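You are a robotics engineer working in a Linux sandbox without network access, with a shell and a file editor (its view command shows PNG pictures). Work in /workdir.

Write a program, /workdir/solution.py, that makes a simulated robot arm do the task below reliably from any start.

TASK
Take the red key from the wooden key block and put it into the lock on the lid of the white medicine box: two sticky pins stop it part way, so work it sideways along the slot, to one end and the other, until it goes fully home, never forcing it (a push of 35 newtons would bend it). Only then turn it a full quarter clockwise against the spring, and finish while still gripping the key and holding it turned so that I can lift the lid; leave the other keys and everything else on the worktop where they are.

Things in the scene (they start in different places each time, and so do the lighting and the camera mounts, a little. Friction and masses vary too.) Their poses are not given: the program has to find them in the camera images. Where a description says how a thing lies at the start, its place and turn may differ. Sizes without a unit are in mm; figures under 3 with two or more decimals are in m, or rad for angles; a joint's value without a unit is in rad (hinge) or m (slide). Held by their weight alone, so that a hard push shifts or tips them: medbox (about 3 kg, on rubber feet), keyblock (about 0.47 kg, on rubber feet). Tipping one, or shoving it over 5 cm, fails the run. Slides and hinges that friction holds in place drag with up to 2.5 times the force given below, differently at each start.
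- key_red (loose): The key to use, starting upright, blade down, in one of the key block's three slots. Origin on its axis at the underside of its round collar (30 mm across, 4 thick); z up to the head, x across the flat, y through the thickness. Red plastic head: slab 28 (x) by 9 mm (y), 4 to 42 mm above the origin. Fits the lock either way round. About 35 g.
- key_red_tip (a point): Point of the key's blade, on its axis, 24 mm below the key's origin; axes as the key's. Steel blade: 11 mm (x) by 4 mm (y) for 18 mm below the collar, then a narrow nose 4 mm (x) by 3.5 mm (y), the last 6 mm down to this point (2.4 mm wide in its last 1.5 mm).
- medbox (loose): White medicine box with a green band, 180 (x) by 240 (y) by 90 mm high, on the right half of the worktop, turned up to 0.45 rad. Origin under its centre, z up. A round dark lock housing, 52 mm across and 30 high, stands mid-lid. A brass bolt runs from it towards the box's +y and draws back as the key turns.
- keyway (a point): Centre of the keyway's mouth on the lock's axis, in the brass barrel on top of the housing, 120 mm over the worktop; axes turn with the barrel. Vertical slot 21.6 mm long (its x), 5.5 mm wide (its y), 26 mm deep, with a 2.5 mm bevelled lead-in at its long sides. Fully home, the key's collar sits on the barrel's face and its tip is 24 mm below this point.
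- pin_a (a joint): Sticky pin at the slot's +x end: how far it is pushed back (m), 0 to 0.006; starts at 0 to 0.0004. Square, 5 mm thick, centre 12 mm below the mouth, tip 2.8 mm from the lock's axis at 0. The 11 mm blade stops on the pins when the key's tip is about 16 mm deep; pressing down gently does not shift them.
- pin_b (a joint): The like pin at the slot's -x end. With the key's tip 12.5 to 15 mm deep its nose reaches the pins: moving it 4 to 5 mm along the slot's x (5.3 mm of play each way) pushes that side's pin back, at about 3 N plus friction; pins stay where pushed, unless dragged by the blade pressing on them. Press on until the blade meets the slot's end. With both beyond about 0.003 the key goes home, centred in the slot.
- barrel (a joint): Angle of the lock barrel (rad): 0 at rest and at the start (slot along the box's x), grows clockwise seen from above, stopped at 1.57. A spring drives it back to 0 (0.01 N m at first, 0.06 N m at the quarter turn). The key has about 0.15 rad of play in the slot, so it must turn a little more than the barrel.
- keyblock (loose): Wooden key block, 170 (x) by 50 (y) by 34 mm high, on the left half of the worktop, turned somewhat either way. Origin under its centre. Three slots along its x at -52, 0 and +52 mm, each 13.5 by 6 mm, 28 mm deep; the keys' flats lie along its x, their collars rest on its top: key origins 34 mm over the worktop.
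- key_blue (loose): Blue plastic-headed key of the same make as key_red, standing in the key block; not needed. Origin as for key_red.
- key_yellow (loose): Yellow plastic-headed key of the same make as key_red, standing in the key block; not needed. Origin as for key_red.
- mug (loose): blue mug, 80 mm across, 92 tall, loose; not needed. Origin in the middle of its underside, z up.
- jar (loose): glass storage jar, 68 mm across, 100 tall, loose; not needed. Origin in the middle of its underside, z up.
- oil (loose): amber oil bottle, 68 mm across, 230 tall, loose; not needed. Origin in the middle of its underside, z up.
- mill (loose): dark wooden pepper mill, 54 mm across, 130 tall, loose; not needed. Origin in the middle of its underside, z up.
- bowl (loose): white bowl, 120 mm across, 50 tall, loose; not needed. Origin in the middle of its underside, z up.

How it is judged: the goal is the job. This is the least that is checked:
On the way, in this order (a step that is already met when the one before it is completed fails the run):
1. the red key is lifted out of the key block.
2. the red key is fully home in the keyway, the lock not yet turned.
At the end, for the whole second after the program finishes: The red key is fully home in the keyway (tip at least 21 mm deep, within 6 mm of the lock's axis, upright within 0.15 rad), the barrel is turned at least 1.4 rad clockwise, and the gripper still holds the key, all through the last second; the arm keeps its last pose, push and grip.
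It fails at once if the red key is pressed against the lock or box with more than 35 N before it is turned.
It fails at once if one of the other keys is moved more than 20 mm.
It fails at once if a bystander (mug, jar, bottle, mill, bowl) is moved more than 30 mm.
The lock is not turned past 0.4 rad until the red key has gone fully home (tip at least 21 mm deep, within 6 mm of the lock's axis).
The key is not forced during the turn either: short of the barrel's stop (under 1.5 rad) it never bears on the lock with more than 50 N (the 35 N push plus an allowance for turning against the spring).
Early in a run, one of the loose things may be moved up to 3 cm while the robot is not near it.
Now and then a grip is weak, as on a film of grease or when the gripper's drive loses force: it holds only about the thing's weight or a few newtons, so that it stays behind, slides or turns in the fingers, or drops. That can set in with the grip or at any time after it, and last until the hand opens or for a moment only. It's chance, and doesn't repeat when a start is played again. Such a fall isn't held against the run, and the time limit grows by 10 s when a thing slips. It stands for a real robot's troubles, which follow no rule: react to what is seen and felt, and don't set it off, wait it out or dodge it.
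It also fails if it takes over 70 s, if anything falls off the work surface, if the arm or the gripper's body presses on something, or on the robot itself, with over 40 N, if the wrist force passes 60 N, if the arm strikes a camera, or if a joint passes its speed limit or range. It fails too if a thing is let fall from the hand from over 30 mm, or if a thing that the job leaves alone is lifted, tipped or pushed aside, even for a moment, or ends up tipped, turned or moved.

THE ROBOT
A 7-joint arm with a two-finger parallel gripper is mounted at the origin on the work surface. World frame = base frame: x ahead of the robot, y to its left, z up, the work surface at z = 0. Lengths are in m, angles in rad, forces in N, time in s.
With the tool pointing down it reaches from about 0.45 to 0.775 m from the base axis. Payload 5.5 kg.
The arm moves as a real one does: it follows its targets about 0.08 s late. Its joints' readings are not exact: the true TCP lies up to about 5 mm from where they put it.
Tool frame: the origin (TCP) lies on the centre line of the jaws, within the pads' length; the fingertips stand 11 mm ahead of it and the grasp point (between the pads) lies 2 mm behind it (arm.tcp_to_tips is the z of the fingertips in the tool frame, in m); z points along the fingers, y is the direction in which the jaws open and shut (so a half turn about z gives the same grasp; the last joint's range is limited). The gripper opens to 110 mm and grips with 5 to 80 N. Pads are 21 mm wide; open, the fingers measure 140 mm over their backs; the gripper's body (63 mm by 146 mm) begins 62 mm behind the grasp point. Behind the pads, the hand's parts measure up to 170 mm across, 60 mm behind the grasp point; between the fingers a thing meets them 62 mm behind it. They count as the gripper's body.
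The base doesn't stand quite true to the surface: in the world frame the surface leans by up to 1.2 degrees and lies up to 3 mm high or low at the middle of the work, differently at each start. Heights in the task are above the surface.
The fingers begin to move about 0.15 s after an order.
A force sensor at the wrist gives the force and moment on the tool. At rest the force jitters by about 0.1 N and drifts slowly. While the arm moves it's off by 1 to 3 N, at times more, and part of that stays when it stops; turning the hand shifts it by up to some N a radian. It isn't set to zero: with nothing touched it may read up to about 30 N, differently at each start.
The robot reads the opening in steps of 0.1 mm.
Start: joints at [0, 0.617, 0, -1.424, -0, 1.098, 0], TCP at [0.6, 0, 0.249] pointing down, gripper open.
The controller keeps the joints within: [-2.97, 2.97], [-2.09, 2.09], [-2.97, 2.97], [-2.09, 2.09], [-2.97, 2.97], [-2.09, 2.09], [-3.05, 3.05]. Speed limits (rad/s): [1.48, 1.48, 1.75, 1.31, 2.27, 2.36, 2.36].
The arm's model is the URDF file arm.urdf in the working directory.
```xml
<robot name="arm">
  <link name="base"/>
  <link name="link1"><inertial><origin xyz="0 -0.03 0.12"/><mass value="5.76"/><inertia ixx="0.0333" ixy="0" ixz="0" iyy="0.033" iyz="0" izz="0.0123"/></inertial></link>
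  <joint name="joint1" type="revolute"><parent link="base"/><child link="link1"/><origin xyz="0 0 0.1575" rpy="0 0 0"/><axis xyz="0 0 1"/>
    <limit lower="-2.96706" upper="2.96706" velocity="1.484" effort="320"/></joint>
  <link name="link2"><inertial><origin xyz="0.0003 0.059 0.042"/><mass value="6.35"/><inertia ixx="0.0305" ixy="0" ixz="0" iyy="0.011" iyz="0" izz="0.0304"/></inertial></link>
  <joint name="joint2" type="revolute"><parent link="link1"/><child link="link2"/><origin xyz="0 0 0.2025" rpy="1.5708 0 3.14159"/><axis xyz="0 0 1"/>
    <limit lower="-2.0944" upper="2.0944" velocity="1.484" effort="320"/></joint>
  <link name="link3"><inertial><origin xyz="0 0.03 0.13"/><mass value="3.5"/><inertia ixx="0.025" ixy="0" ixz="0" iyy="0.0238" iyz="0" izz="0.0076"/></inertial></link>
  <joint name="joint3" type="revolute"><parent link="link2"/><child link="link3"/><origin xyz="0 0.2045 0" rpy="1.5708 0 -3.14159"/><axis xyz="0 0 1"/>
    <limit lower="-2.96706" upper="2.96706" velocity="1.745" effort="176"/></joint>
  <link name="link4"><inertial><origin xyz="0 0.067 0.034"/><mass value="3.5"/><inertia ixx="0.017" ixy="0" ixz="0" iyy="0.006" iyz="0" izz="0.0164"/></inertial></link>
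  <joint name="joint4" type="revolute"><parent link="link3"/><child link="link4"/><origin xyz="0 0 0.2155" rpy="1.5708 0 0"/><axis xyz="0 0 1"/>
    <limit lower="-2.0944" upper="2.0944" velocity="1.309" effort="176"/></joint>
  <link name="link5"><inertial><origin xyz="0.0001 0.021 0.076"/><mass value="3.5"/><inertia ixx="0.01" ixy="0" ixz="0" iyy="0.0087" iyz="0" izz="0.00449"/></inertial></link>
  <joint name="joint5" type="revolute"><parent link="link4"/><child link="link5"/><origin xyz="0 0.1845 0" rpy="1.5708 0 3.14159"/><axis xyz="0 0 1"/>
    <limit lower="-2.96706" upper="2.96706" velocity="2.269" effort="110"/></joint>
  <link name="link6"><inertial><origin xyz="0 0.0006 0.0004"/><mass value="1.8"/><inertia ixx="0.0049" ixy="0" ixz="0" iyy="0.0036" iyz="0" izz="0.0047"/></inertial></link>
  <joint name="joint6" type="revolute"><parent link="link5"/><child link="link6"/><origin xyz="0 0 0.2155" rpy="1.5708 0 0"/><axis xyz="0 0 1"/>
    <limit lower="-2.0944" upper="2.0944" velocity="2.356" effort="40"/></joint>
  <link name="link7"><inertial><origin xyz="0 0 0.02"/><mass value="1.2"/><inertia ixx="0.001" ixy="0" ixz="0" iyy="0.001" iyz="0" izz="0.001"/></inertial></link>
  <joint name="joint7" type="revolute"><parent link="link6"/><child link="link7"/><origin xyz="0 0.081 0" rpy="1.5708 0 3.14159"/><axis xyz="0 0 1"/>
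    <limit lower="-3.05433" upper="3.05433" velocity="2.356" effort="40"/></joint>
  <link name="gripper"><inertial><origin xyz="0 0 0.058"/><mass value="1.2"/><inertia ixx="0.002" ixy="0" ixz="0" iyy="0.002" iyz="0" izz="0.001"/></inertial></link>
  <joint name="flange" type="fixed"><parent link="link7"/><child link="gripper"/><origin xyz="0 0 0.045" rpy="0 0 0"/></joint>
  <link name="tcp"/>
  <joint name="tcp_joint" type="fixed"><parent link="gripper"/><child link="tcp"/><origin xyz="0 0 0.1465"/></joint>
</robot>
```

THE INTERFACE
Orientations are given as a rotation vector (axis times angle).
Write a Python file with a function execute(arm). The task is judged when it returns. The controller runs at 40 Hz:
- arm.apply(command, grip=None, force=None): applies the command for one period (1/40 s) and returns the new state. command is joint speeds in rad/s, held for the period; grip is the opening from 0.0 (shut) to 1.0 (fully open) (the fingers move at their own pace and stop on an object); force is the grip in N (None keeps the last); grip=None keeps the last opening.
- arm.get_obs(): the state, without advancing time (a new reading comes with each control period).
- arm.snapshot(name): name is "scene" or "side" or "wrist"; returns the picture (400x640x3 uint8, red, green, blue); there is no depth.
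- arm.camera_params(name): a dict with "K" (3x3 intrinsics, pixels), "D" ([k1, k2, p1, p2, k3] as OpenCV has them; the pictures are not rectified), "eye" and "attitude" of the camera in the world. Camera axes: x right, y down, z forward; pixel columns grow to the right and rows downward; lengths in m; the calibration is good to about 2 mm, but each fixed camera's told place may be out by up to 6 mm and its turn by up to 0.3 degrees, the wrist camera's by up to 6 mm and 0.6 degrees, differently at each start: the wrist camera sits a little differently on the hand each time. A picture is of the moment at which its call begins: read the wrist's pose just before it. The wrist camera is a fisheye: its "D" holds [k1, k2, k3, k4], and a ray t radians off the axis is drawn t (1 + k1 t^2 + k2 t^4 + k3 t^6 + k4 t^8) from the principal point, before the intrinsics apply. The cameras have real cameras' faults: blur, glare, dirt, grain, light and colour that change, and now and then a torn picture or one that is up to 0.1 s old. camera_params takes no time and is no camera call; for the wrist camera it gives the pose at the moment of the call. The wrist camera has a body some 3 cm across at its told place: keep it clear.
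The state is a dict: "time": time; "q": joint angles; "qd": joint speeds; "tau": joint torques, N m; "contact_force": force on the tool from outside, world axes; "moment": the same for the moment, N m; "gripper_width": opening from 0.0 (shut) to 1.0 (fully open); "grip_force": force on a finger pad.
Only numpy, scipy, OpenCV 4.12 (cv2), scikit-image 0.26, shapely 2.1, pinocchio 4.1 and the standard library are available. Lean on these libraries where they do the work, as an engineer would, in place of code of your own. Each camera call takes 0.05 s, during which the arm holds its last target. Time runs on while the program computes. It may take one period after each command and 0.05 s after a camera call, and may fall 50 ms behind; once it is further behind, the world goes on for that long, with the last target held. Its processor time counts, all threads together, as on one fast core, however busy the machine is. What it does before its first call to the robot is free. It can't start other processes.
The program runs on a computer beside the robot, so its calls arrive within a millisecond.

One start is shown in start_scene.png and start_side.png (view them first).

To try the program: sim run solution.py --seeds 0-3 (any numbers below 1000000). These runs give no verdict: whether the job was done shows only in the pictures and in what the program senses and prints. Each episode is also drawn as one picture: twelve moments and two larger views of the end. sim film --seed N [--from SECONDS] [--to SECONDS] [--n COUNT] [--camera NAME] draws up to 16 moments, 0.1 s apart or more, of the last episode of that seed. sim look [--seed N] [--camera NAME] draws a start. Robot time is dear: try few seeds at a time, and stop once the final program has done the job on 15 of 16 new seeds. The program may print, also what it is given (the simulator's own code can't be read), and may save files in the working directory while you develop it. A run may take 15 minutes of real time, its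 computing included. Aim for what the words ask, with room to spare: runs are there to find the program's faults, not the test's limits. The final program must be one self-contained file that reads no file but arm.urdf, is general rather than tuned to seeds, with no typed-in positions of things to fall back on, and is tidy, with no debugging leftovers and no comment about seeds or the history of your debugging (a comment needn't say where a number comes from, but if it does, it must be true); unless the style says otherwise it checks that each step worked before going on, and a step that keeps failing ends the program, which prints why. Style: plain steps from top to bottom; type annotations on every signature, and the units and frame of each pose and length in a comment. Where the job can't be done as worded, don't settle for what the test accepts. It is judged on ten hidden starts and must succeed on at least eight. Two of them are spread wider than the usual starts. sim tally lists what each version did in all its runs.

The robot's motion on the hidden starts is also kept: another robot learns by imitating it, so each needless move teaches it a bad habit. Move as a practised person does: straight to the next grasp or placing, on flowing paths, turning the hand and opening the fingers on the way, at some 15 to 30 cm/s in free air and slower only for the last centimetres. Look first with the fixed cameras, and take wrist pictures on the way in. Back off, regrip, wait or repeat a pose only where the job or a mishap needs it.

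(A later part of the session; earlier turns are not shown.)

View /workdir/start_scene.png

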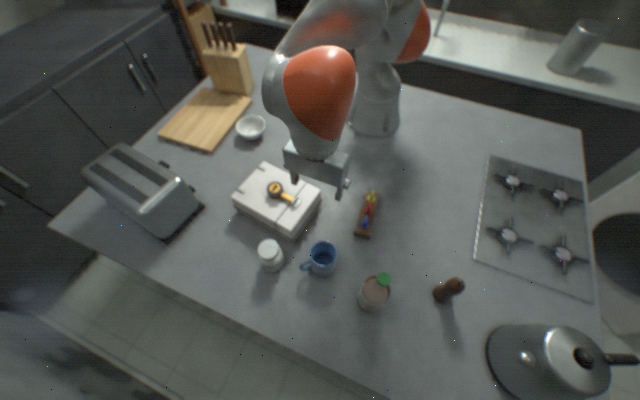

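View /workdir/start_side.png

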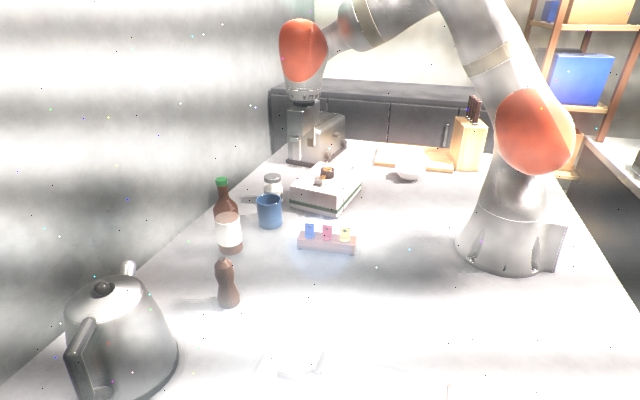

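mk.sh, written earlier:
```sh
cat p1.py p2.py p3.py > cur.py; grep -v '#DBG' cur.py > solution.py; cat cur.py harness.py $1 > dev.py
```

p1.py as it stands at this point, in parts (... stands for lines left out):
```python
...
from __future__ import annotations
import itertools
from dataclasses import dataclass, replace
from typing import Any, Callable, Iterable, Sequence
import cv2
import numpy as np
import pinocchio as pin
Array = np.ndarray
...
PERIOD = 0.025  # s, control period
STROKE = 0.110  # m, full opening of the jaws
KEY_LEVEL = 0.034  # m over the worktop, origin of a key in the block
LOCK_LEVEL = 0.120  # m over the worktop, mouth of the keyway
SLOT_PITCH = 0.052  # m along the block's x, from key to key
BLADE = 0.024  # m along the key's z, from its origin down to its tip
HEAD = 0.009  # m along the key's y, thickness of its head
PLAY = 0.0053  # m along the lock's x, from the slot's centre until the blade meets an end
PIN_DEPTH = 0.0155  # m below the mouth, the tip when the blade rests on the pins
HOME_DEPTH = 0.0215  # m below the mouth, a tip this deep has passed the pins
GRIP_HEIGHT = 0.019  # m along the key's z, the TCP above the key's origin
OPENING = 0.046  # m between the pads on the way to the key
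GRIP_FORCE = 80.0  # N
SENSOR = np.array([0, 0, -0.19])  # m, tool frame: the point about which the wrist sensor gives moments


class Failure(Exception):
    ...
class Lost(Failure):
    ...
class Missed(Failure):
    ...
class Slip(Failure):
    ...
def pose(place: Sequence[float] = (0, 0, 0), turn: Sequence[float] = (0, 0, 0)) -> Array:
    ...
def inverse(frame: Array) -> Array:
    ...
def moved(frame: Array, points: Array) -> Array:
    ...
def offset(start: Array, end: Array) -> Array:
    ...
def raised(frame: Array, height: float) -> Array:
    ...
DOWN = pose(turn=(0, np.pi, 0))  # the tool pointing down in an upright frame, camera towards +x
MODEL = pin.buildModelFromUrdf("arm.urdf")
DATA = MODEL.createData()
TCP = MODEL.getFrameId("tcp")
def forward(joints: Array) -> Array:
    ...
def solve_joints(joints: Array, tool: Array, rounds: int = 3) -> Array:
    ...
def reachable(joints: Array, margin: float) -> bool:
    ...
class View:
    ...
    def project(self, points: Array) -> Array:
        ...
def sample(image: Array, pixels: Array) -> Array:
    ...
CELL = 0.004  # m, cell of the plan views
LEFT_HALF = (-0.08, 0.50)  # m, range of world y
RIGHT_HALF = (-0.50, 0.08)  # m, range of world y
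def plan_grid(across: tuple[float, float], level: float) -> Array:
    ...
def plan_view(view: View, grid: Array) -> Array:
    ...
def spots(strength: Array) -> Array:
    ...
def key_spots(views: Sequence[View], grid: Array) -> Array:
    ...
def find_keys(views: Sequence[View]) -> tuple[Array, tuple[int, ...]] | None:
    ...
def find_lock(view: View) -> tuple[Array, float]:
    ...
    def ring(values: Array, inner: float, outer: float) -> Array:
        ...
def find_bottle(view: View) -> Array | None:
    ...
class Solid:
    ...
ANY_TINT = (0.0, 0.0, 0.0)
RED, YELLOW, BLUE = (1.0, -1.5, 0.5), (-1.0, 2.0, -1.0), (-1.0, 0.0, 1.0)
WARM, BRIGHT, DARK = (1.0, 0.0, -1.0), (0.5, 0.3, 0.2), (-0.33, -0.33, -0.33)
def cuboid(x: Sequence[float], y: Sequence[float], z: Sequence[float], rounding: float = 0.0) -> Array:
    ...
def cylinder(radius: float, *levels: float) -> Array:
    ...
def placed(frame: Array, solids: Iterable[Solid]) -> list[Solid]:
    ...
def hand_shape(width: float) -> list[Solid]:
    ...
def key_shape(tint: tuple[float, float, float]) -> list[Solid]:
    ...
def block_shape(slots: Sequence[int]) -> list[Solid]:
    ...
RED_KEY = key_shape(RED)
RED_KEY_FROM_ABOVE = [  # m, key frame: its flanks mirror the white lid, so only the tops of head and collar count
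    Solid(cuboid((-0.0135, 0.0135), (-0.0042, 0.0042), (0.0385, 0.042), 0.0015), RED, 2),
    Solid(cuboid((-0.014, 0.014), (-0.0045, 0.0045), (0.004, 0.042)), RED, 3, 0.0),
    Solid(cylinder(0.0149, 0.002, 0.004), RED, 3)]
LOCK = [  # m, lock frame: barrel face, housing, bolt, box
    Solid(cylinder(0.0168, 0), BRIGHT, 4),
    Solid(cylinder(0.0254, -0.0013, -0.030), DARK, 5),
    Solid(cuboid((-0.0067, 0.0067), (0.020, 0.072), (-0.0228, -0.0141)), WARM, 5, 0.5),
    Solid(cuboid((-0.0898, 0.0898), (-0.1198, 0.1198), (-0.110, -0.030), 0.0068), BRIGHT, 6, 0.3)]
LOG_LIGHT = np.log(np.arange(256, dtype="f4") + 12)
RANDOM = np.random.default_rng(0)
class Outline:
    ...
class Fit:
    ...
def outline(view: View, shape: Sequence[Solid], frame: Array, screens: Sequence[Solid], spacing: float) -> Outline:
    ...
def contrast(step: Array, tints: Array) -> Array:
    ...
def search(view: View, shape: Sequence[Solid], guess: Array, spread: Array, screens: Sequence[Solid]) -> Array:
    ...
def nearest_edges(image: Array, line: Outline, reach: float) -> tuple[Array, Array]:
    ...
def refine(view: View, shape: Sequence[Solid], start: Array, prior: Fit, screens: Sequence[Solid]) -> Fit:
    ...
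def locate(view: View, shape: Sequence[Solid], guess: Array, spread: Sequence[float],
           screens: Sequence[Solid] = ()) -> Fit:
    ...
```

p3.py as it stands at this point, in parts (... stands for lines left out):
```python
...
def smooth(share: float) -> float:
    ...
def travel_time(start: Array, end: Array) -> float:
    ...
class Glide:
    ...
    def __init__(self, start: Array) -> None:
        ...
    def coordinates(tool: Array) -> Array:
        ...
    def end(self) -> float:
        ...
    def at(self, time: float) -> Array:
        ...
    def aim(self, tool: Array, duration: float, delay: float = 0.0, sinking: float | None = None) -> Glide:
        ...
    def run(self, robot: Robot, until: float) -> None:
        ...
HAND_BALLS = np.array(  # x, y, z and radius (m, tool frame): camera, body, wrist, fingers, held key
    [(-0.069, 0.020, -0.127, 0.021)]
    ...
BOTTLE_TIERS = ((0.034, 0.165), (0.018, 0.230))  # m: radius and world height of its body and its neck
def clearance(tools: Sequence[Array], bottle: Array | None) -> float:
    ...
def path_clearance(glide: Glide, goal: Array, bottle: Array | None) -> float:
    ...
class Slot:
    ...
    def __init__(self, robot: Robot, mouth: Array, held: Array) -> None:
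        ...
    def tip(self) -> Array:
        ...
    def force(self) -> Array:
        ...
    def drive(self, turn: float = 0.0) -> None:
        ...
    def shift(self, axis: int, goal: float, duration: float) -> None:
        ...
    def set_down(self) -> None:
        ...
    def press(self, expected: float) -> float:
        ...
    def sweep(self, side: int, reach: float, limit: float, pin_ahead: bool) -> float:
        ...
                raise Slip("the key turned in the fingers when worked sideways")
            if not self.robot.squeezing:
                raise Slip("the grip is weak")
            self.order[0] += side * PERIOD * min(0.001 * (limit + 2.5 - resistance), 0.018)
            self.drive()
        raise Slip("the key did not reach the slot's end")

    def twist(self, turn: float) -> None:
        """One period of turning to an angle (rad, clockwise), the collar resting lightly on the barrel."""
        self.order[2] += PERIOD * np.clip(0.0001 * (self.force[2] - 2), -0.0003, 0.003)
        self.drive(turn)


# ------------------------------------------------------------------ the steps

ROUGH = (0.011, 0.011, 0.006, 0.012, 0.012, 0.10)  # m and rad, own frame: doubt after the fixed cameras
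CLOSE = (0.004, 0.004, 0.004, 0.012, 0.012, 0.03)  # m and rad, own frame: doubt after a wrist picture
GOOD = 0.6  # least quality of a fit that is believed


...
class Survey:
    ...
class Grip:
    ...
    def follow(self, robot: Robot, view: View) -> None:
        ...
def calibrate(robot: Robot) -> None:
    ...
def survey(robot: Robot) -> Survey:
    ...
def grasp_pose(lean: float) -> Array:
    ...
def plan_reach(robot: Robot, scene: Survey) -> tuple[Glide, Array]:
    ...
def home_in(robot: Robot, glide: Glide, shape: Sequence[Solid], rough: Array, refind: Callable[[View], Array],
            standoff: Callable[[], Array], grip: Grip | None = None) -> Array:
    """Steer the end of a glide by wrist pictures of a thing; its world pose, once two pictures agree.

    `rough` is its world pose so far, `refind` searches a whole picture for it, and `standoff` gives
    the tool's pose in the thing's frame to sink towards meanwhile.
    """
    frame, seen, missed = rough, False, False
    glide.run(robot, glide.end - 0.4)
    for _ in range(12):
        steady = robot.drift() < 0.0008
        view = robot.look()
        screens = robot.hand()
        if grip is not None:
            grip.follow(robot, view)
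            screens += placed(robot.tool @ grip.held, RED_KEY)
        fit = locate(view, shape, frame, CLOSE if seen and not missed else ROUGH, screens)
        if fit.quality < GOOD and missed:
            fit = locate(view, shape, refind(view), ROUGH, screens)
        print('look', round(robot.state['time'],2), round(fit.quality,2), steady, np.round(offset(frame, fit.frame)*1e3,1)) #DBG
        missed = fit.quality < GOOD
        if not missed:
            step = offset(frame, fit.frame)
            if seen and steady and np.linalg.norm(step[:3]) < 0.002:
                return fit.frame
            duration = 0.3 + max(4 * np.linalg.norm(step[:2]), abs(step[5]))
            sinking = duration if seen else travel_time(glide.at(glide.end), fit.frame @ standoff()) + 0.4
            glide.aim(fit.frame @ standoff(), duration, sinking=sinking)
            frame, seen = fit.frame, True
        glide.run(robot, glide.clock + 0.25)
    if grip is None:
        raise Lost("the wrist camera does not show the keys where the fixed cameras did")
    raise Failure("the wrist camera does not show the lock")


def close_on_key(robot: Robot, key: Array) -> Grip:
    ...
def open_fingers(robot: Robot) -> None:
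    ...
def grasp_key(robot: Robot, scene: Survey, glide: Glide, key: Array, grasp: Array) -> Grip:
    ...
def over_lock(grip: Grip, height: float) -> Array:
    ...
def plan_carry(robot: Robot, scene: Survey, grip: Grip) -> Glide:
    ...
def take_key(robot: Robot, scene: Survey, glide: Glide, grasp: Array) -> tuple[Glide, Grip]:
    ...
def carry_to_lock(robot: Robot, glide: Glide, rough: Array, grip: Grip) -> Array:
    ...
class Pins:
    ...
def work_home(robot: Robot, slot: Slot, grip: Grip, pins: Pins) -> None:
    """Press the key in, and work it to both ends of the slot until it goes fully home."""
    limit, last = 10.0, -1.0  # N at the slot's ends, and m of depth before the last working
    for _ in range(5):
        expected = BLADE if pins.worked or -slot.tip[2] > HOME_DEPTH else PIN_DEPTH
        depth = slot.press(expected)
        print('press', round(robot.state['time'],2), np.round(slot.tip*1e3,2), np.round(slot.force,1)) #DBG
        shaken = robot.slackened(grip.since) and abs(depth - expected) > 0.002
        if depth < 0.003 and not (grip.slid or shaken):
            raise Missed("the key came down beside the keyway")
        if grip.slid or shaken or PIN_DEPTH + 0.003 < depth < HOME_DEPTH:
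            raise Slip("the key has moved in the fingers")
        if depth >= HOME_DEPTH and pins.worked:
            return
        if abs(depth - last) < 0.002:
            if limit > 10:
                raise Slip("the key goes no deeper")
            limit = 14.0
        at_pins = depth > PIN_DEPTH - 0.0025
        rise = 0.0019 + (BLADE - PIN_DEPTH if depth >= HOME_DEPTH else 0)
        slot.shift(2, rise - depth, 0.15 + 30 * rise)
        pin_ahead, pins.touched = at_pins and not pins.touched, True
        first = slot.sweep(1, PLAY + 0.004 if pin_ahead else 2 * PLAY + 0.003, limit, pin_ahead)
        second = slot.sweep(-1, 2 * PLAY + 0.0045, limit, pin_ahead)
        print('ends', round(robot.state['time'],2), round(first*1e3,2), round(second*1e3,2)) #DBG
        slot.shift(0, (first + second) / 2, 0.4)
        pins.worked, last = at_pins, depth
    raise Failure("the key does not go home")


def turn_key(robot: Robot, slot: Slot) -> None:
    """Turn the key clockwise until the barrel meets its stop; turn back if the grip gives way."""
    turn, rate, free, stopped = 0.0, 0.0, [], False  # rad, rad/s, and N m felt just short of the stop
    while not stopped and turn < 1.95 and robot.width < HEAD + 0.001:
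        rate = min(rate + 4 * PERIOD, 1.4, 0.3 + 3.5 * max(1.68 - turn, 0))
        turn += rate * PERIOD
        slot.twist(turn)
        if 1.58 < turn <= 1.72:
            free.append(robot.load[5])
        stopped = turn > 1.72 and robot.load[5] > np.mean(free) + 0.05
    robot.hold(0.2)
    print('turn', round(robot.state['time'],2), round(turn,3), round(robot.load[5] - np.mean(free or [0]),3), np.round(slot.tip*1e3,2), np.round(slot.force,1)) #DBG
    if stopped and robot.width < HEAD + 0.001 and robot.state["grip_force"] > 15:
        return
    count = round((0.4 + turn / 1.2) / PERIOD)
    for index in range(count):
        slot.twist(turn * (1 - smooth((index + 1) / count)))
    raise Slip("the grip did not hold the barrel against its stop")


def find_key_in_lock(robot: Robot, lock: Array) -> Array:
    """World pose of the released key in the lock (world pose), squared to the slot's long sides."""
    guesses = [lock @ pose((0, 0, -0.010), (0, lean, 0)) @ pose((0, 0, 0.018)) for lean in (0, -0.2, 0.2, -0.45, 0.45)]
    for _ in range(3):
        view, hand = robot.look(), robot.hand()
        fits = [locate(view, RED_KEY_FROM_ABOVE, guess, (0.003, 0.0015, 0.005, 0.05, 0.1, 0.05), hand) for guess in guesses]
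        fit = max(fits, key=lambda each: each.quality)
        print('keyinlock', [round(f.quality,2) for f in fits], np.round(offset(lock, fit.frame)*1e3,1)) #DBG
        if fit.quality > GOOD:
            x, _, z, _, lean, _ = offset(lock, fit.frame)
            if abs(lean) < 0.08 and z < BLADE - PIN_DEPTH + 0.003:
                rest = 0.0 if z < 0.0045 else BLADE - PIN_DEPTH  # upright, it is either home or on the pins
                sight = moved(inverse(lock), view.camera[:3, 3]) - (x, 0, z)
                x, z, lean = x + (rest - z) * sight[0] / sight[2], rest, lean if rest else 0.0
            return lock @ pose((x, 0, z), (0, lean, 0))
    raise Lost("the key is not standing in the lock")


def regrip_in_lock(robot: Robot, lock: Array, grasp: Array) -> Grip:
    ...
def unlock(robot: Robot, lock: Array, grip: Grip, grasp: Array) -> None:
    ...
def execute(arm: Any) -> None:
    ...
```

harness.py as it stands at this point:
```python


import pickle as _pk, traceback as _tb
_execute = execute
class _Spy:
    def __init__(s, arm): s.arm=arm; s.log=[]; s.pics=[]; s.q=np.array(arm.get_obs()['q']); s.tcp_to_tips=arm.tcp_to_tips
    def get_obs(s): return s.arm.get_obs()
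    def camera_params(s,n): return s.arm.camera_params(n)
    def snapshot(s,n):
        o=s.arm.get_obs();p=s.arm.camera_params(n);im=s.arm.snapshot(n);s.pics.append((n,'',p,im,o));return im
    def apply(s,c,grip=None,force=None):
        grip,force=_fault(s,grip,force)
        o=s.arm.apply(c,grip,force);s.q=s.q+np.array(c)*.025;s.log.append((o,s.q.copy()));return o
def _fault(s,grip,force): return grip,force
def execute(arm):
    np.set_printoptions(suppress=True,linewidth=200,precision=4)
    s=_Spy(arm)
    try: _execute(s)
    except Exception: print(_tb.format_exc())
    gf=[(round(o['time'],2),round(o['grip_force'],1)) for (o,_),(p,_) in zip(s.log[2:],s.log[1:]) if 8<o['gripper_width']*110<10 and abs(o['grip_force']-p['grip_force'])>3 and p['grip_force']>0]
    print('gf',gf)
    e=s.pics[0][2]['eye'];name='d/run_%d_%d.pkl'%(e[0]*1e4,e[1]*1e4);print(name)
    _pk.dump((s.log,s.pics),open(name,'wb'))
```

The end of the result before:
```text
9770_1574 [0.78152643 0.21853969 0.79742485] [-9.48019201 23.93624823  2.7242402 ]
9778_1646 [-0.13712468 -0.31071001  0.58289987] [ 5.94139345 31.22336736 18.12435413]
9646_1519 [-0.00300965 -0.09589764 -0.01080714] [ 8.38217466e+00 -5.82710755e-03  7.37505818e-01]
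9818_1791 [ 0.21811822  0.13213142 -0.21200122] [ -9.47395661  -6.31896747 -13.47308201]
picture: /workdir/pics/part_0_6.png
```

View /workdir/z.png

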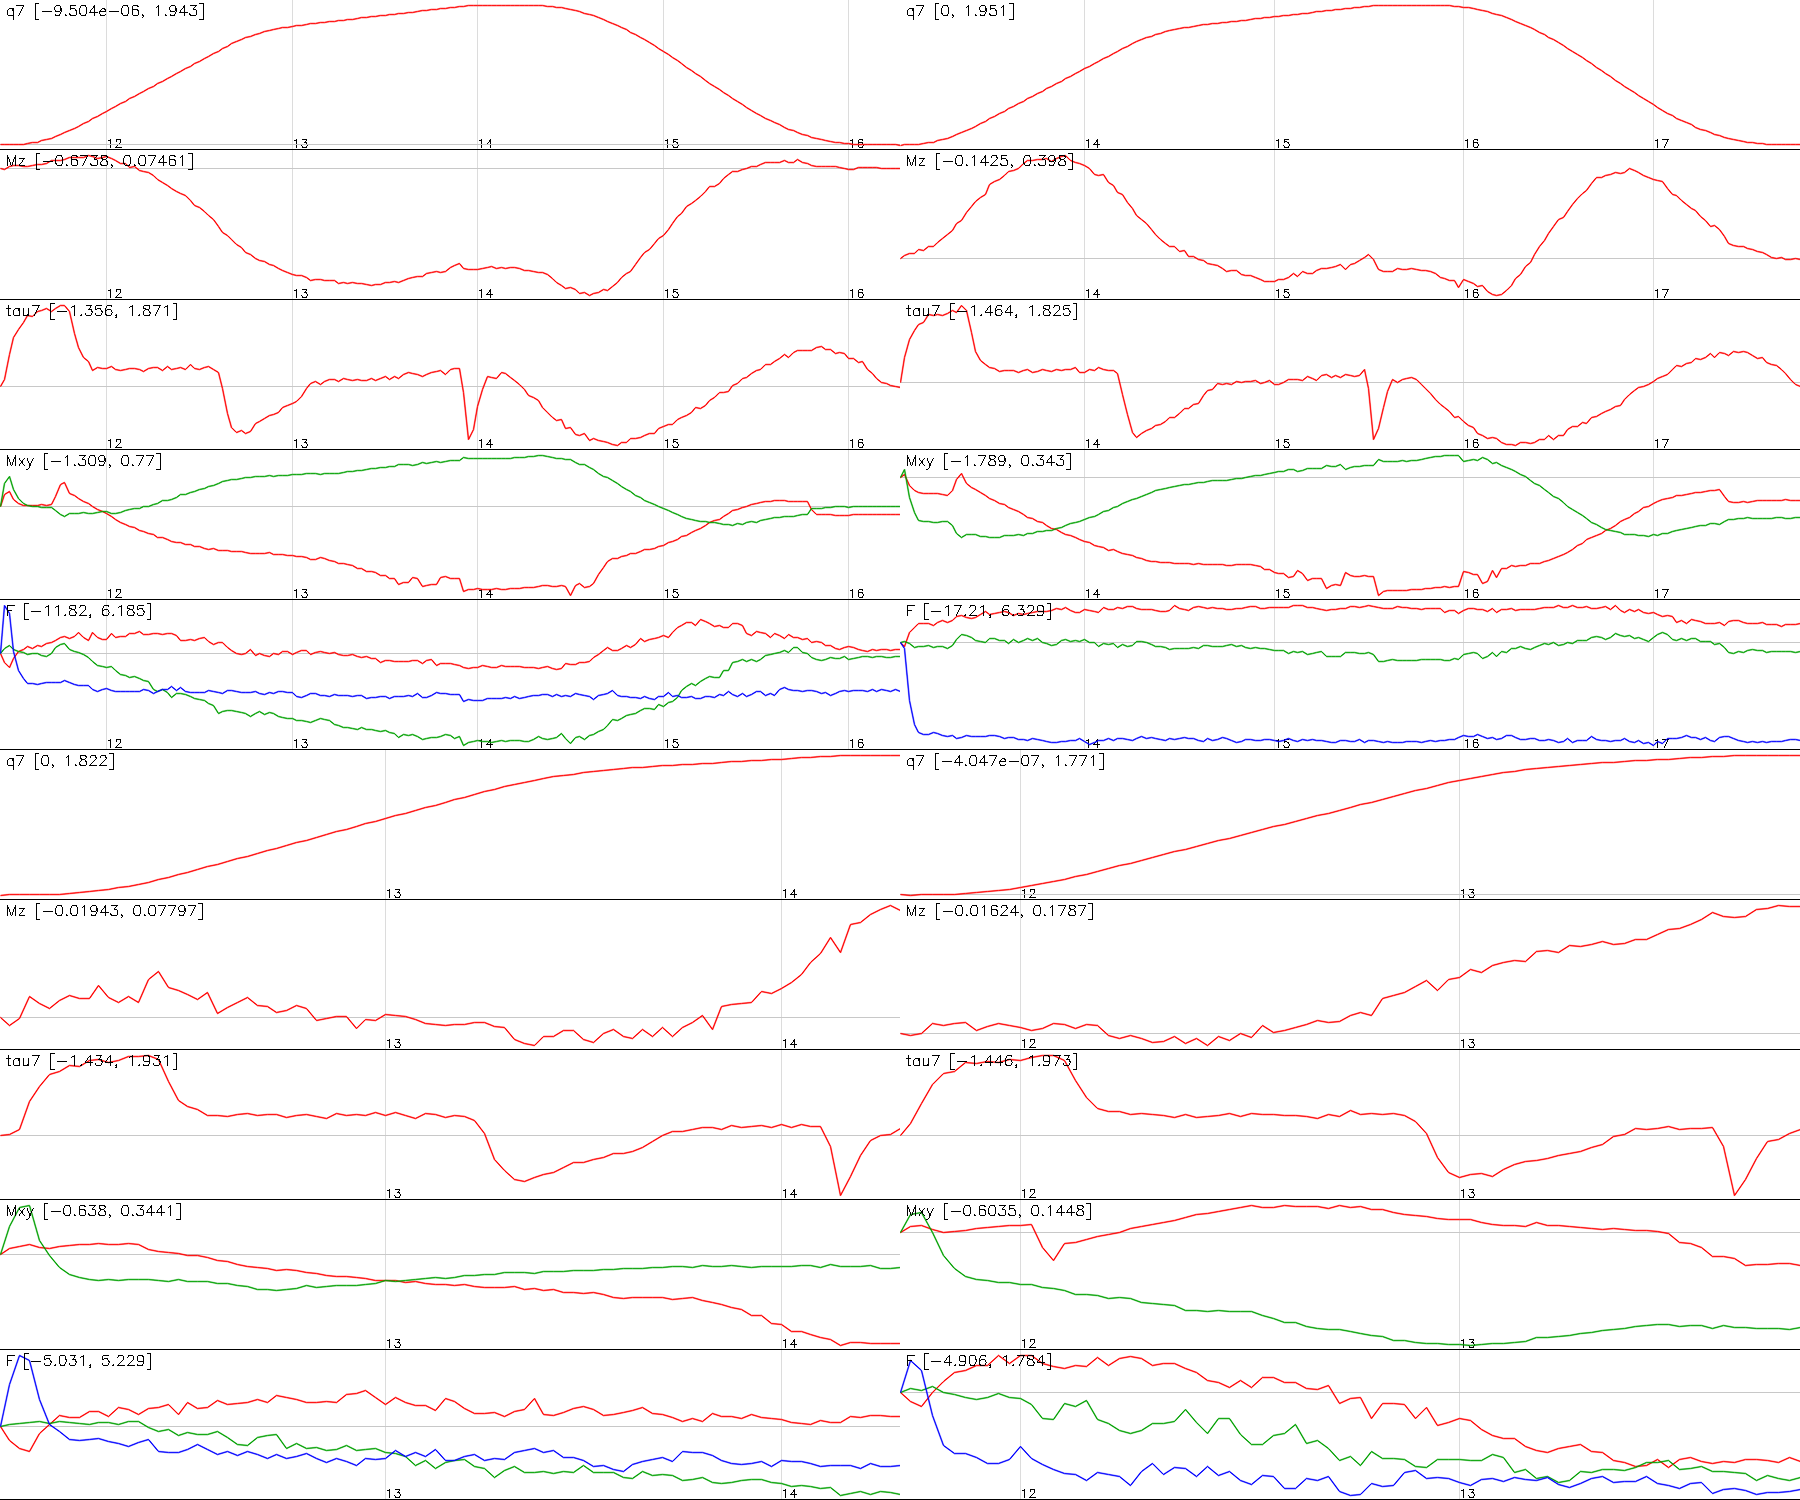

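```bash
cd /workdir; cat > ed.py <<'E'
class Ed:
    def __init__(s,f): s.f=f; s.s=open(f).read()
    def rep(s,a,b):
        assert a in s.s,a
        s.s=s.s.replace(a,b); s.save()
    def cut(s,a,b,new):
        i=s.s.index(a);j=s.s.index(b,i) if b else len(s.s);s.s=s.s[:i]+new+s.s[j:]; s.save()
    def save(s): open(s.f,'w').write(s.s)
E
python3 - <<'E'
from ed import Ed
e=Ed('p1.py');e.rep("GRIP_HEIGHT = ","FULL_TURN = 1.78  # rad of the key: the barrel's quarter turn, the play in the slot, and a light press on the stop\nGRIP_HEIGHT = ")
e=Ed('p3.py')
e.cut("    def twist(self","# ------------------------------------------------------------------ the steps",'''    def twist(self, start: float, goal: float) -> float:
        """Turn between two clockwise angles (rad), the collar resting lightly on the barrel; the angle reached.

        A clockwise turn ends early if the key prises the pads apart.
        """
        turn, count = start, round((0.3 + abs(goal - start) / 1.15) / PERIOD)
        for index in range(count):
            if goal > start and self.robot.width > HEAD + 0.001:
                break
            turn = start + (goal - start) * smooth((index + 1) / count)
            self.order[2] += PERIOD * np.clip(0.0001 * (self.force[2] - 2), -0.0003, 0.003)
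            self.drive(turn)
        return turn


''')
e.rep('''                return fit.frame
            duration''','''                return raised(fit.frame, max(-step[2], 0))  # on the way down, an old picture shows things too low
            duration''')
e.cut("def turn_key","def find_key_in_lock",'''def turn_key(robot: Robot, slot: Slot) -> None:
    """Turn the key clockwise to the barrel's stop and check that it is there; turn back if the grip gives way."""
    turn = slot.twist(0.0, FULL_TURN)
    robot.hold(0.15)
    print('turn', round(robot.state['time'],2), round(turn,3), np.round(slot.tip*1e3,2), np.round(slot.force,1)) #DBG
    box = locate(robot.look(), LOCK, slot.mouth, CLOSE, robot.hand() + placed(robot.tool @ slot.point @ pose((0, 0, BLADE)), RED_KEY))
    print('box', round(box.quality,2), np.round(offset(slot.mouth, box.frame)*1e3,1)) #DBG
    if box.quality > GOOD and offset(slot.mouth, box.frame)[5] < -0.1:
        raise Failure("the box turned with the key")
    if turn < FULL_TURN - 0.001 or robot.width > HEAD + 0.001 or robot.state["grip_force"] < 15:
        slot.twist(turn, 0.0)
        raise Slip("the grip did not hold the barrel against its spring")


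''')
e.cut("def execute",None,'''def withdraw(robot: Robot, start: Array) -> None:
    """Open the hand and go back up to the world pose `start`, out of the fixed cameras' way."""
    open_fingers(robot)
    robot.tare()
    top = raised(robot.target, start[2, 3] - robot.target[2, 3])
    glide = Glide(robot.target).aim(top, travel_time(robot.target, top))
    glide.aim(start, travel_time(top, start), 0.6 * glide.end).run(robot, glide.end + 0.1)


def execute(arm: Any) -> None:
    """Do the job, or print why it cannot be done."""
    robot = Robot(arm)
    start = robot.target
    try:
        calibrate(robot)
        for _ in range(3):
            scene = survey(robot)
            glide, grasp = plan_reach(robot, scene)
            try:
                glide, grip = take_key(robot, scene, glide, grasp)
                lock = carry_to_lock(robot, glide, scene.lock, grip)
                unlock(robot, lock, grip, grasp)
                print("done: the key is home and held against the barrel's stop")
                return
            except Lost as loss:
                print(f"{loss}: looking again")
                withdraw(robot, start)
        raise Failure("the key keeps getting lost")
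    except Failure as failure:
        print(f"stopped: {failure}")
''')
E
cat > f1.py <<'E'
# dev only: lock offsets chosen by the start
_carry=carry_to_lock; _n=[0]
_OFF={9634:(1.5,0),9795:(-3.2,2.2),9794:(6.5,0),9646:(0,6)}
_hi=home_in
def home_in(robot,glide,shape,*a):
    f=_hi(robot,glide,shape,*a)
    if shape is LOCK and not _n[0]:
        _n[0]=1;o=_OFF[int(robot.arm.pics[1][2]['eye'][0]*1e4)];print('INJECT',o);f=f@pose((o[0]/1e3,o[1]/1e3,0))
    return f
E
sed -i "s/e=s.pics\[0\]\[2\]/e=[p for p in s.pics if p[0]=='scene'][0][2]/" harness.py
sh mk.sh f1.py; sim run dev.py --seeds 0-3 | grep -v "slide\|drawn\|plan 1\|look \|lock 0"
```

```text
seed 0: ran (16.97 s)
  peaks (forces smoothed over 0.04 s; joint_speed as a share of its limit): {'wrist_N': 11.29, 'joint_speed': 0.76}
  printed:
    held 3.35 [  0.   -0.  -19.    0.    0.3  -0. ]
    weak grip at the block: setting the key down and gripping again
    held 5.0 [  0.1   0.  -19.    0.    0.3  -0. ]
    INJECT (1.5, 0)
    press 10.15 [ -0.25  -0.01 -16.16] [-3.2 -0.2  6.9]
    ends 12.3 4.22 -7.64
    press 13.62 [ -1.69   0.   -24.47] [-0.9 -0.4  7.8]
    turn 15.62 1.78 [ -1.38  -0.07 -24.36] [ 0.4 -4.6  2.5]
    box 0.88 [-1.5 -0.3 -0.2 -0.1 -0.9  0.9]
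    done: the key is home and held against the barrel's stop
    gf [(3.52, 46.8), (3.6, 26.9)]
    d/run_9634_1565.pkl
seed 1: ran (19.65 s)
  peaks (forces smoothed over 0.04 s; joint_speed as a share of its limit): {'wrist_N': 11.78, 'joint_speed': 0.76}
  printed:
    held 3.12 [ -0.1   0.  -18.8   0.   -3.6  -0. ]
    INJECT (-3.2, 2.2)
    press 9.43 [  0.4   -1.55 -11.29] [ 2.5 -0.6  6.1]
    ends 11.75 9.27 -3.26
    press 12.72 [  3.03  -1.54 -15.24] [-0.7  0.1  6.1]
    ends 15.07 8.99 -2.88
    press 16.3 [  3.07  -1.58 -23.52] [-0.8  0.1  6.8]
    turn 18.3 1.78 [  3.2   -2.1  -23.42] [ 0.5 -2.   1.9]
    box 0.86 [ 3.1 -2.4  0.6 -9.  -4.2  2.2]
    done: the key is home and held against the barrel's stop
    gf []
    d/run_9795_1456.pkl
seed 2: ran (16.52 s)
  peaks (forces smoothed over 0.04 s; joint_speed as a share of its limit): {'wrist_N': 10.22, 'joint_speed': 0.49}
  printed:
    held 2.95 [ -0.1   0.  -18.9  -0.   -3.2  -0. ]
    weak grip at the block: setting the key down and gripping again
    held 4.6 [ -0.1  -0.  -19.1  -0.   -5.2   0. ]
    INJECT (6.5, 0)
    press 9.15 [ 0.04 -0.01 -7.1 ] [-0.3  0.1  6.5]
    the key turned in the fingers when worked sideways: gripping again in the lock
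    keyinlock [0.05, 0.04, 0.03, 0.0, 0.04] [  2.6   0.7   6.5 -30.  171.5  13.4]
    keyinlock [0.03, 0.03, 0.03, 0.03, 0.03] [  -1.3    0.2    0.6   -3.9 -382.1   -0.6]
    keyinlock [0.04, 0.05, 0.04, 0.0, 0.04] [  -1.2    0.7    5.1   -7.4 -180.    -0.4]
    the key is not standing in the lock: looking again
    stopped: the red key is not seen standing in the key block
    gf [(3.12, 45.0), (3.2, 5.8)]
    d/run_9794_1604.pkl
seed 3: ran (12.07 s, 0.05 s of it while the program computed)
  peaks (forces smoothed over 0.04 s; joint_speed as a share of its limit): {'wrist_N': 5.96, 'joint_speed': 0.44}
  printed:
    held 3.27 [  0.1   0.  -18.6   0.   -2.3  -0. ]
    INJECT (0, 6)
    press 7.5 [ 0.05 -0.03 -2.19] [-0.6  0.   8.1]
    the key has moved in the fingers: gripping again in the lock
    keyinlock [0.29, 0.06, 0.28, 0.0, 0.33] [  5.2   0.2   5.2 -15.5 361.3   2.1]
    keyinlock [0.29, 0.06, 0.33, 0.0, 0.33] [  6.    0.3   4.3 -12.1 332.2  -0.1]
    keyinlock [0.29, 0.09, 0.32, 0.0, 0.33] [  5.    0.3   5.  -13.4 365.9   1.4]
    the key is not standing in the lock: looking again
    stopped: the red key is not seen standing in the key block
    gf [(5.65, 45.0), (5.67, 19.0), (5.7, 8.5), (7.47, 80.0)]
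    d/run_9646_1519.pkl
4 run
```

```bash
cd /workdir; python3 - <<'E'
import pickle,cv2,numpy as np
ims=[]
for f in ['9794_1604','9646_1519']:
    pics=pickle.load(open(f'd/run_{f}.pkl','rb'))[1]
    w=[p for p in pics if p[0]=='wrist'][-1];s=[p for p in pics if p[0]=='scene'][-1]
    ims.append(np.hstack([cv2.resize(w[3][100:320,220:540,::-1],None,fx=2.5,fy=2.5),cv2.resize(s[3][100:320,150:470,::-1],None,fx=2.5,fy=2.5)]))
cv2.imwrite('z.png',np.vstack(ims))
E
```

View /workdir/z.png

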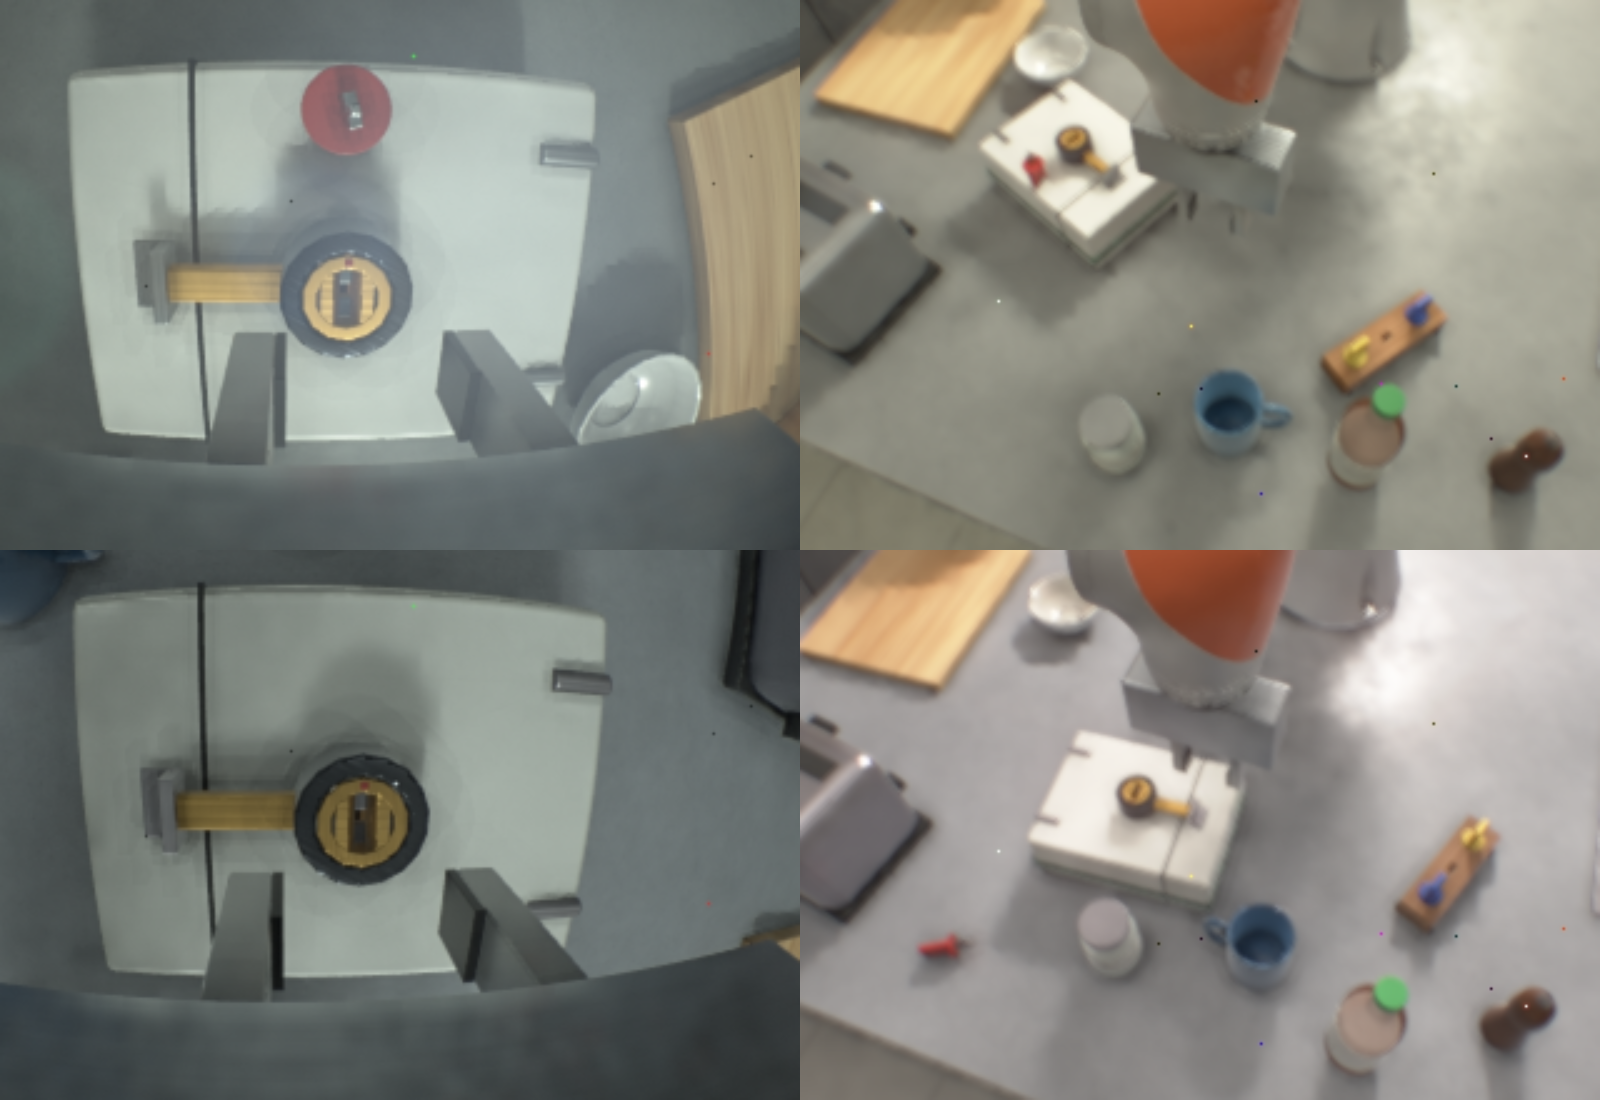

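```bash
cd /workdir; python3 - <<'E'
from ed import Ed
e=Ed('p3.py')
e.rep('''        shaken = robot.slackened(grip.since) and abs(depth - expected) > 0.002
        if depth < 0.003 and not (grip.slid or shaken):
''','''        shaken = robot.slackened(grip.since) and abs(depth - expected) > 0.002
        if depth < 0.0085:
''')
E
cat > f2.py <<'E'
# dev only: weak grip injected at a chosen phase
_SPEC={9634:('s1',22),9795:('s1',36),9794:('s2',22),9646:('s2',40),9892:('tw',45),9697:('s2',32)}
_st={'on':None,'done':False}
def _arm(robot,ph):
    sp=_SPEC[int(robot.arm.pics[1][2]['eye'][0]*1e4)]
    if sp[0]==ph and _st['on'] is None: _st['on']=len(robot.arm.log)+sp[1];print('INJECT',sp)
_sw=Slot.sweep;_tw=Slot.twist
def _sweep(s,side,*a):
    _arm(s.robot,'s1' if side>0 else 's2')
    try: return _sw(s,side,*a)
    except Slip: print('at',np.round(s.tip*1e3,1));raise
def _twist(s,*a): _arm(s.robot,'tw');return _tw(s,*a)
Slot.sweep=_sweep;Slot.twist=_twist
def _fault(s,grip,force):
    if _st['on'] is not None and len(s.log)>=_st['on'] and not _st['done']:
        if grip>0: _st['done']=True
        else: return grip,5.0
    return grip,force
E
sh mk.sh f2.py; sim run dev.py --seeds 0-5 | grep -v "slide\|drawn\|plan 1\|look \|lock 0"
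```

```text
seed 0: ran (20.07 s)
  peaks (forces smoothed over 0.04 s; joint_speed as a share of its limit): {'wrist_N': 14.18, 'joint_speed': 0.76}
  printed:
    held 3.35 [  0.   -0.  -19.    0.    0.3  -0. ]
    press 8.45 [  0.03  -0.   -16.17] [-0.9 -0.2  7.3]
    INJECT ('s1', 22)
    at [  5.   -0.  -14.4]
    the grip is weak: gripping again in the lock
    keyinlock [0.9, 0.92, 0.8, 0.87, 0.53] [  -3.6    1.1    5.   -56.4 -320.3  -12.9]
    held 11.38 [  0.   0. -19.   0.  -0.  -0.]
    regrip 4.0 -17.8 -0.32
    press 13.12 [  0.1    0.02 -16.35] [2.6 0.  6.4]
    ends 15.62 5.11 -6.54
    press 16.73 [ -0.71  -0.01 -23.25] [ 2.1 -0.   6.3]
    turn 18.73 1.78 [  0.3    0.42 -23.09] [ 1.5 -2.4  3.9]
    box 0.86 [-0.  -0.3 -0.2 -0.7 -1.9  1.1]
    done: the key is home and held against the barrel's stop
    gf [(9.22, 5.0), (9.25, 80.0), (11.38, 80.0)]
    d/run_9634_1565.pkl
seed 1: ran (21.62 s)
  peaks (forces smoothed over 0.04 s; joint_speed as a share of its limit): {'wrist_N': 13.23, 'joint_speed': 0.76}
  printed:
    held 3.12 [ -0.1   0.  -18.8   0.   -3.6  -0. ]
    press 7.95 [  0.04  -0.02 -15.25] [-0.7  0.5  6.5]
    INJECT ('s1', 36)
    at [  5.2  -0.1 -13.5]
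    the grip is weak: gripping again in the lock
    keyinlock [0.89, 0.95, 0.6, 0.95, 0.51] [  -2.4    1.7    7.8  -80.2 -339.9   18.1]
    held 11.22 [ -0.   0. -19.   0.   0.   0.]
    regrip 5.6 -14.9 -0.34
    press 12.53 [  0.08  -0.04 -13.58] [1.7 0.7 6.6]
    ends 15.03 7.12 -4.69
    press 16.15 [  1.26  -0.02 -21.32] [ 0.1  1.1 11.7]
    the key has moved in the fingers: gripping again in the lock
    keyinlock [0.85, 0.85, 0.85, 0.85, 0.79] [  0.6   0.1   2.2 -15.4  25.5  15.6]
    held 18.15 [ -0.  -0. -19.  -0.   0.   0.]
    regrip -0.2 -24.0 -0.0
    press 18.27 [ -0.12  -0.03 -24.12] [-1.2  0.6  6.6]
    turn 20.27 1.78 [  0.1   -0.06 -24.06] [ 0.7 -0.6  1.7]
    box 0.86 [-0.1 -0.2  0.6 -7.8 -4.2  2.1]
    done: the key is home and held against the barrel's stop
    gf [(9.07, 5.0), (9.1, 80.0)]
    d/run_9795_1456.pkl
seed 2: ran (20.55 s)
  peaks (forces smoothed over 0.04 s; joint_speed as a share of its limit): {'wrist_N': 11.99, 'joint_speed': 0.76}
  printed:
    held 2.95 [ -0.1   0.  -18.9  -0.   -3.2  -0. ]
    press 8.3 [  0.03  -0.02 -16.07] [-0.6  0.1  6.2]
    INJECT ('s2', 22)
    at [ -0.   -0.  -14.2]
    the grip is weak: gripping again in the lock
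    keyinlock [0.8, 0.8, 0.81, 0.4, 0.8] [  7.2   0.9   6.  -45.1 371.5  -3.1]
    held 12.07 [  0.   0. -19.  -0.   0.   0.]
    regrip -1.5 -16.3 0.371
    press 13.85 [  0.07  -0.01 -16.28] [-3.1  0.3  6.3]
    ends 15.93 5.63 -6.23
    press 17.2 [ -0.27  -0.03 -24.07] [-2.8  0.3  6.8]
    turn 19.2 1.78 [ -0.14   0.03 -23.97] [-0.6  1.9  1.4]
    box 0.85 [-0.4  0.1 -0.2  3.1  2.7 -1.2]
    done: the key is home and held against the barrel's stop
    gf [(9.9, 5.0), (9.93, 80.0), (12.07, 80.0)]
    d/run_9794_1604.pkl
seed 3: ran (15.22 s, 0.07 s of it while the program computed)
  peaks (forces smoothed over 0.04 s; joint_speed as a share of its limit): {'wrist_N': 10.51, 'joint_speed': 0.44}
  printed:
    held 3.27 [  0.1   0.  -18.6   0.   -2.3  -0. ]
    press 8.45 [  0.03  -0.01 -15.16] [-0.9  0.3  6.4]
    INJECT ('s2', 40)
    at [ -4.3  -0.  -13.2]
    the grip is weak: gripping again in the lock
    keyinlock [0.21, 0.0, 0.24, 0.0, 0.24] [  6.    1.9   4.7 -78.5 334.   -3.3]
    keyinlock [0.04, 0.19, 0.19, 0.0, 0.22] [  4.9   1.8   5.2 -81.1 368.1   1.7]
    keyinlock [0.18, 0.03, 0.18, 0.0, 0.19] [  5.1   1.7   5.5 -82.9 365.3   4.2]
    the key is not standing in the lock: looking again
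    stopped: the red key is not seen standing in the key block
    gf [(10.55, 5.0), (10.57, 80.0)]
    d/run_9646_1519.pkl
seed 4: ran (21.52 s)
  peaks (forces smoothed over 0.04 s; joint_speed as a share of its limit): {'wrist_N': 11.71, 'joint_speed': 0.76}
  printed:
    held 2.75 [  0.1   0.  -19.2  -0.   -8.3   0. ]
    weak grip at the block: setting the key down and gripping again
    held 4.4 [ -0.1  -0.  -19.6  -0.   -9.5   0. ]
    press 9.2 [  0.03  -0.01 -15.74] [-0.9  0.   6.8]
    ends 11.47 5.98 -5.91
    press 12.75 [  0.07  -0.02 -24.02] [-1.1  0.1  8. ]
    INJECT ('tw', 45)
    turn 14.3 1.608 [  0.09   0.14 -23.96] [0.1 1.2 0.9]
    box 0.8 [-0.3  0.2 -0.4  2.5  6.6 -0.6]
    the grip did not hold the barrel against its spring: gripping again in the lock
    keyinlock [0.89, 0.89, 0.89, 0.72, 0.7] [-0.  -0.2 -1.  -2.8  8.4  2.7]
    held 18.05 [ -0.   0. -19.   0.   0.   0.]
    regrip 0.3 -24.0 -0.0
    press 18.18 [  0.32   0.   -24.14] [-1.7  0.2  7.9]
    turn 20.18 1.78 [  0.07  -0.06 -24.02] [-0.9  0.1  2. ]
    box 0.83 [-0.3  0.2 -0.1  5.2  4.1 -1.5]
    done: the key is home and held against the barrel's stop
    gf [(2.92, 45.0), (3.0, 20.8), (13.9, 5.0)]
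    d/run_9892_1849.pkl
seed 5: ran (57.33 s)
  peaks (forces smoothed over 0.04 s; joint_speed as a share of its limit): {'wrist_N': 17.96, 'joint_speed': 0.72}
  printed:
    held 3.08 [  1.    0.  -18.    0.   -3.5  -0. ]
    weak grip at the block: setting the key down and gripping again
    held 4.72 [  0.5   0.  -18.5  -0.   -4.8  -0. ]
    press 9.07 [  0.02  -0.   -15.21] [-0.7  0.   6.1]
    INJECT ('s2', 32)
    at [ -2.7  -0.  -13.2]
    the grip is weak: gripping again in the lock
    keyinlock [0.77, 0.52, 0.69, 0.48, 0.71] [  7.4   0.8   5.4 -48.7 312.4  -9.8]
    held 12.97 [  0.   0. -19.   0.  -0.   0.]
    regrip 0.0 -17.4 0.312
    press 14.7 [  0.1  -0.  -16.6] [-4.1  0.6  6.5]
    at [ -8.2  -0.  -14.4]
    the key turned in the fingers when worked sideways: gripping again in the lock
    keyinlock [0.83, 0.77, 0.73, 0.47, 0.94] [  0.    0.    4.9 -11.7 402.9  -1.4]
    held 19.62 [ -0.   0. -19.   0.   0.   0.]
    regrip -9.4 -17.2 0.403
    press 21.55 [  0.11  -0.   -16.47] [-4.4  0.5  6.4]
    at [-12.6  -0.  -14.3]
    the key turned in the fingers when worked sideways: gripping again in the lock
    keyinlock [0.84, 0.6, 0.86, 0.43, 0.86] [ -4.2   0.    4.3  -5.1 409.2   7.8]
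    held 25.82 [ -0.   0. -19.   0.   0.   0.]
    regrip -13.8 -17.7 0.409
    the key slid in the fingers when pressed: gripping again in the lock
    keyinlock [0.93, 0.95, 0.69, 0.89, 0.33] [ -10.2    0.9    8.5  -34.5 -333.4  -10.4]
    held 29.7 [  0.   0. -19.   0.  -0.  -0.]
    regrip -2.3 -14.2 -0.333
    press 31.0 [ -0.79  -0.01 -13.32] [-5.4 -0.9  6.7]
    at [ 12.8  -0.2 -11.8]
    the key turned in the fingers when worked sideways: gripping again in the lock
    keyinlock [0.87, 0.93, 0.78, 0.87, 0.6] [   2.7    0.2    6.3   -9.  -383.3  -21.1]
    held 36.0 [ -0.   0. -19.   0.  -0.  -0.]
    regrip 11.7 -15.9 -0.383
    the grip is weak: gripping again in the lock
    keyinlock [0.8, 0.83, 0.86, 0.46, 0.74] [  9.3  -0.4   3.6  -5.9 410.3   3.5]
    held 39.67 [ -0.   0. -19.   0.  -0.   0.]
    regrip -0.3 -18.4 0.41
    press 41.77 [  0.92  -0.02 -17.89] [ 2.2  0.4 10.2]
    at [ -2.8  -0.  -15.7]
    the key turned in the fingers when worked sideways: gripping again in the lock
    keyinlock [0.77, 0.91, 0.83, 0.42, 0.75] [  5.5   0.2   4.3  -7.4 407.2   5.3]
    held 47.08 [ -0.   0. -19.  -0.  -0.   0.]
    regrip -4.0 -17.7 0.407
    press 49.62 [  0.34  -0.   -24.86] [-2.4  0.2 12.6]
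    at [ -6.8  -0.  -14.2]
    the key turned in the fingers when worked sideways: gripping again in the lock
    keyinlock [0.77, 0.49, 0.89, 0.51, 0.79] [  1.3   0.1   3.4  -6.4 400.7  33.3]
    held 54.75 [ -0.   0. -19.  -0.  -0.   0.]
    regrip -8.0 -18.7 0.401
    stopped: the key keeps slipping or missing the keyway
    gf [(3.25, 45.0), (3.33, 13.4), (10.88, 5.0), (10.9, 80.0), (12.97, 80.0), (36.7, 45.0), (36.73, 20.8), (36.75, 15.4)]
    d/run_9697_1393.pkl
6 run
```

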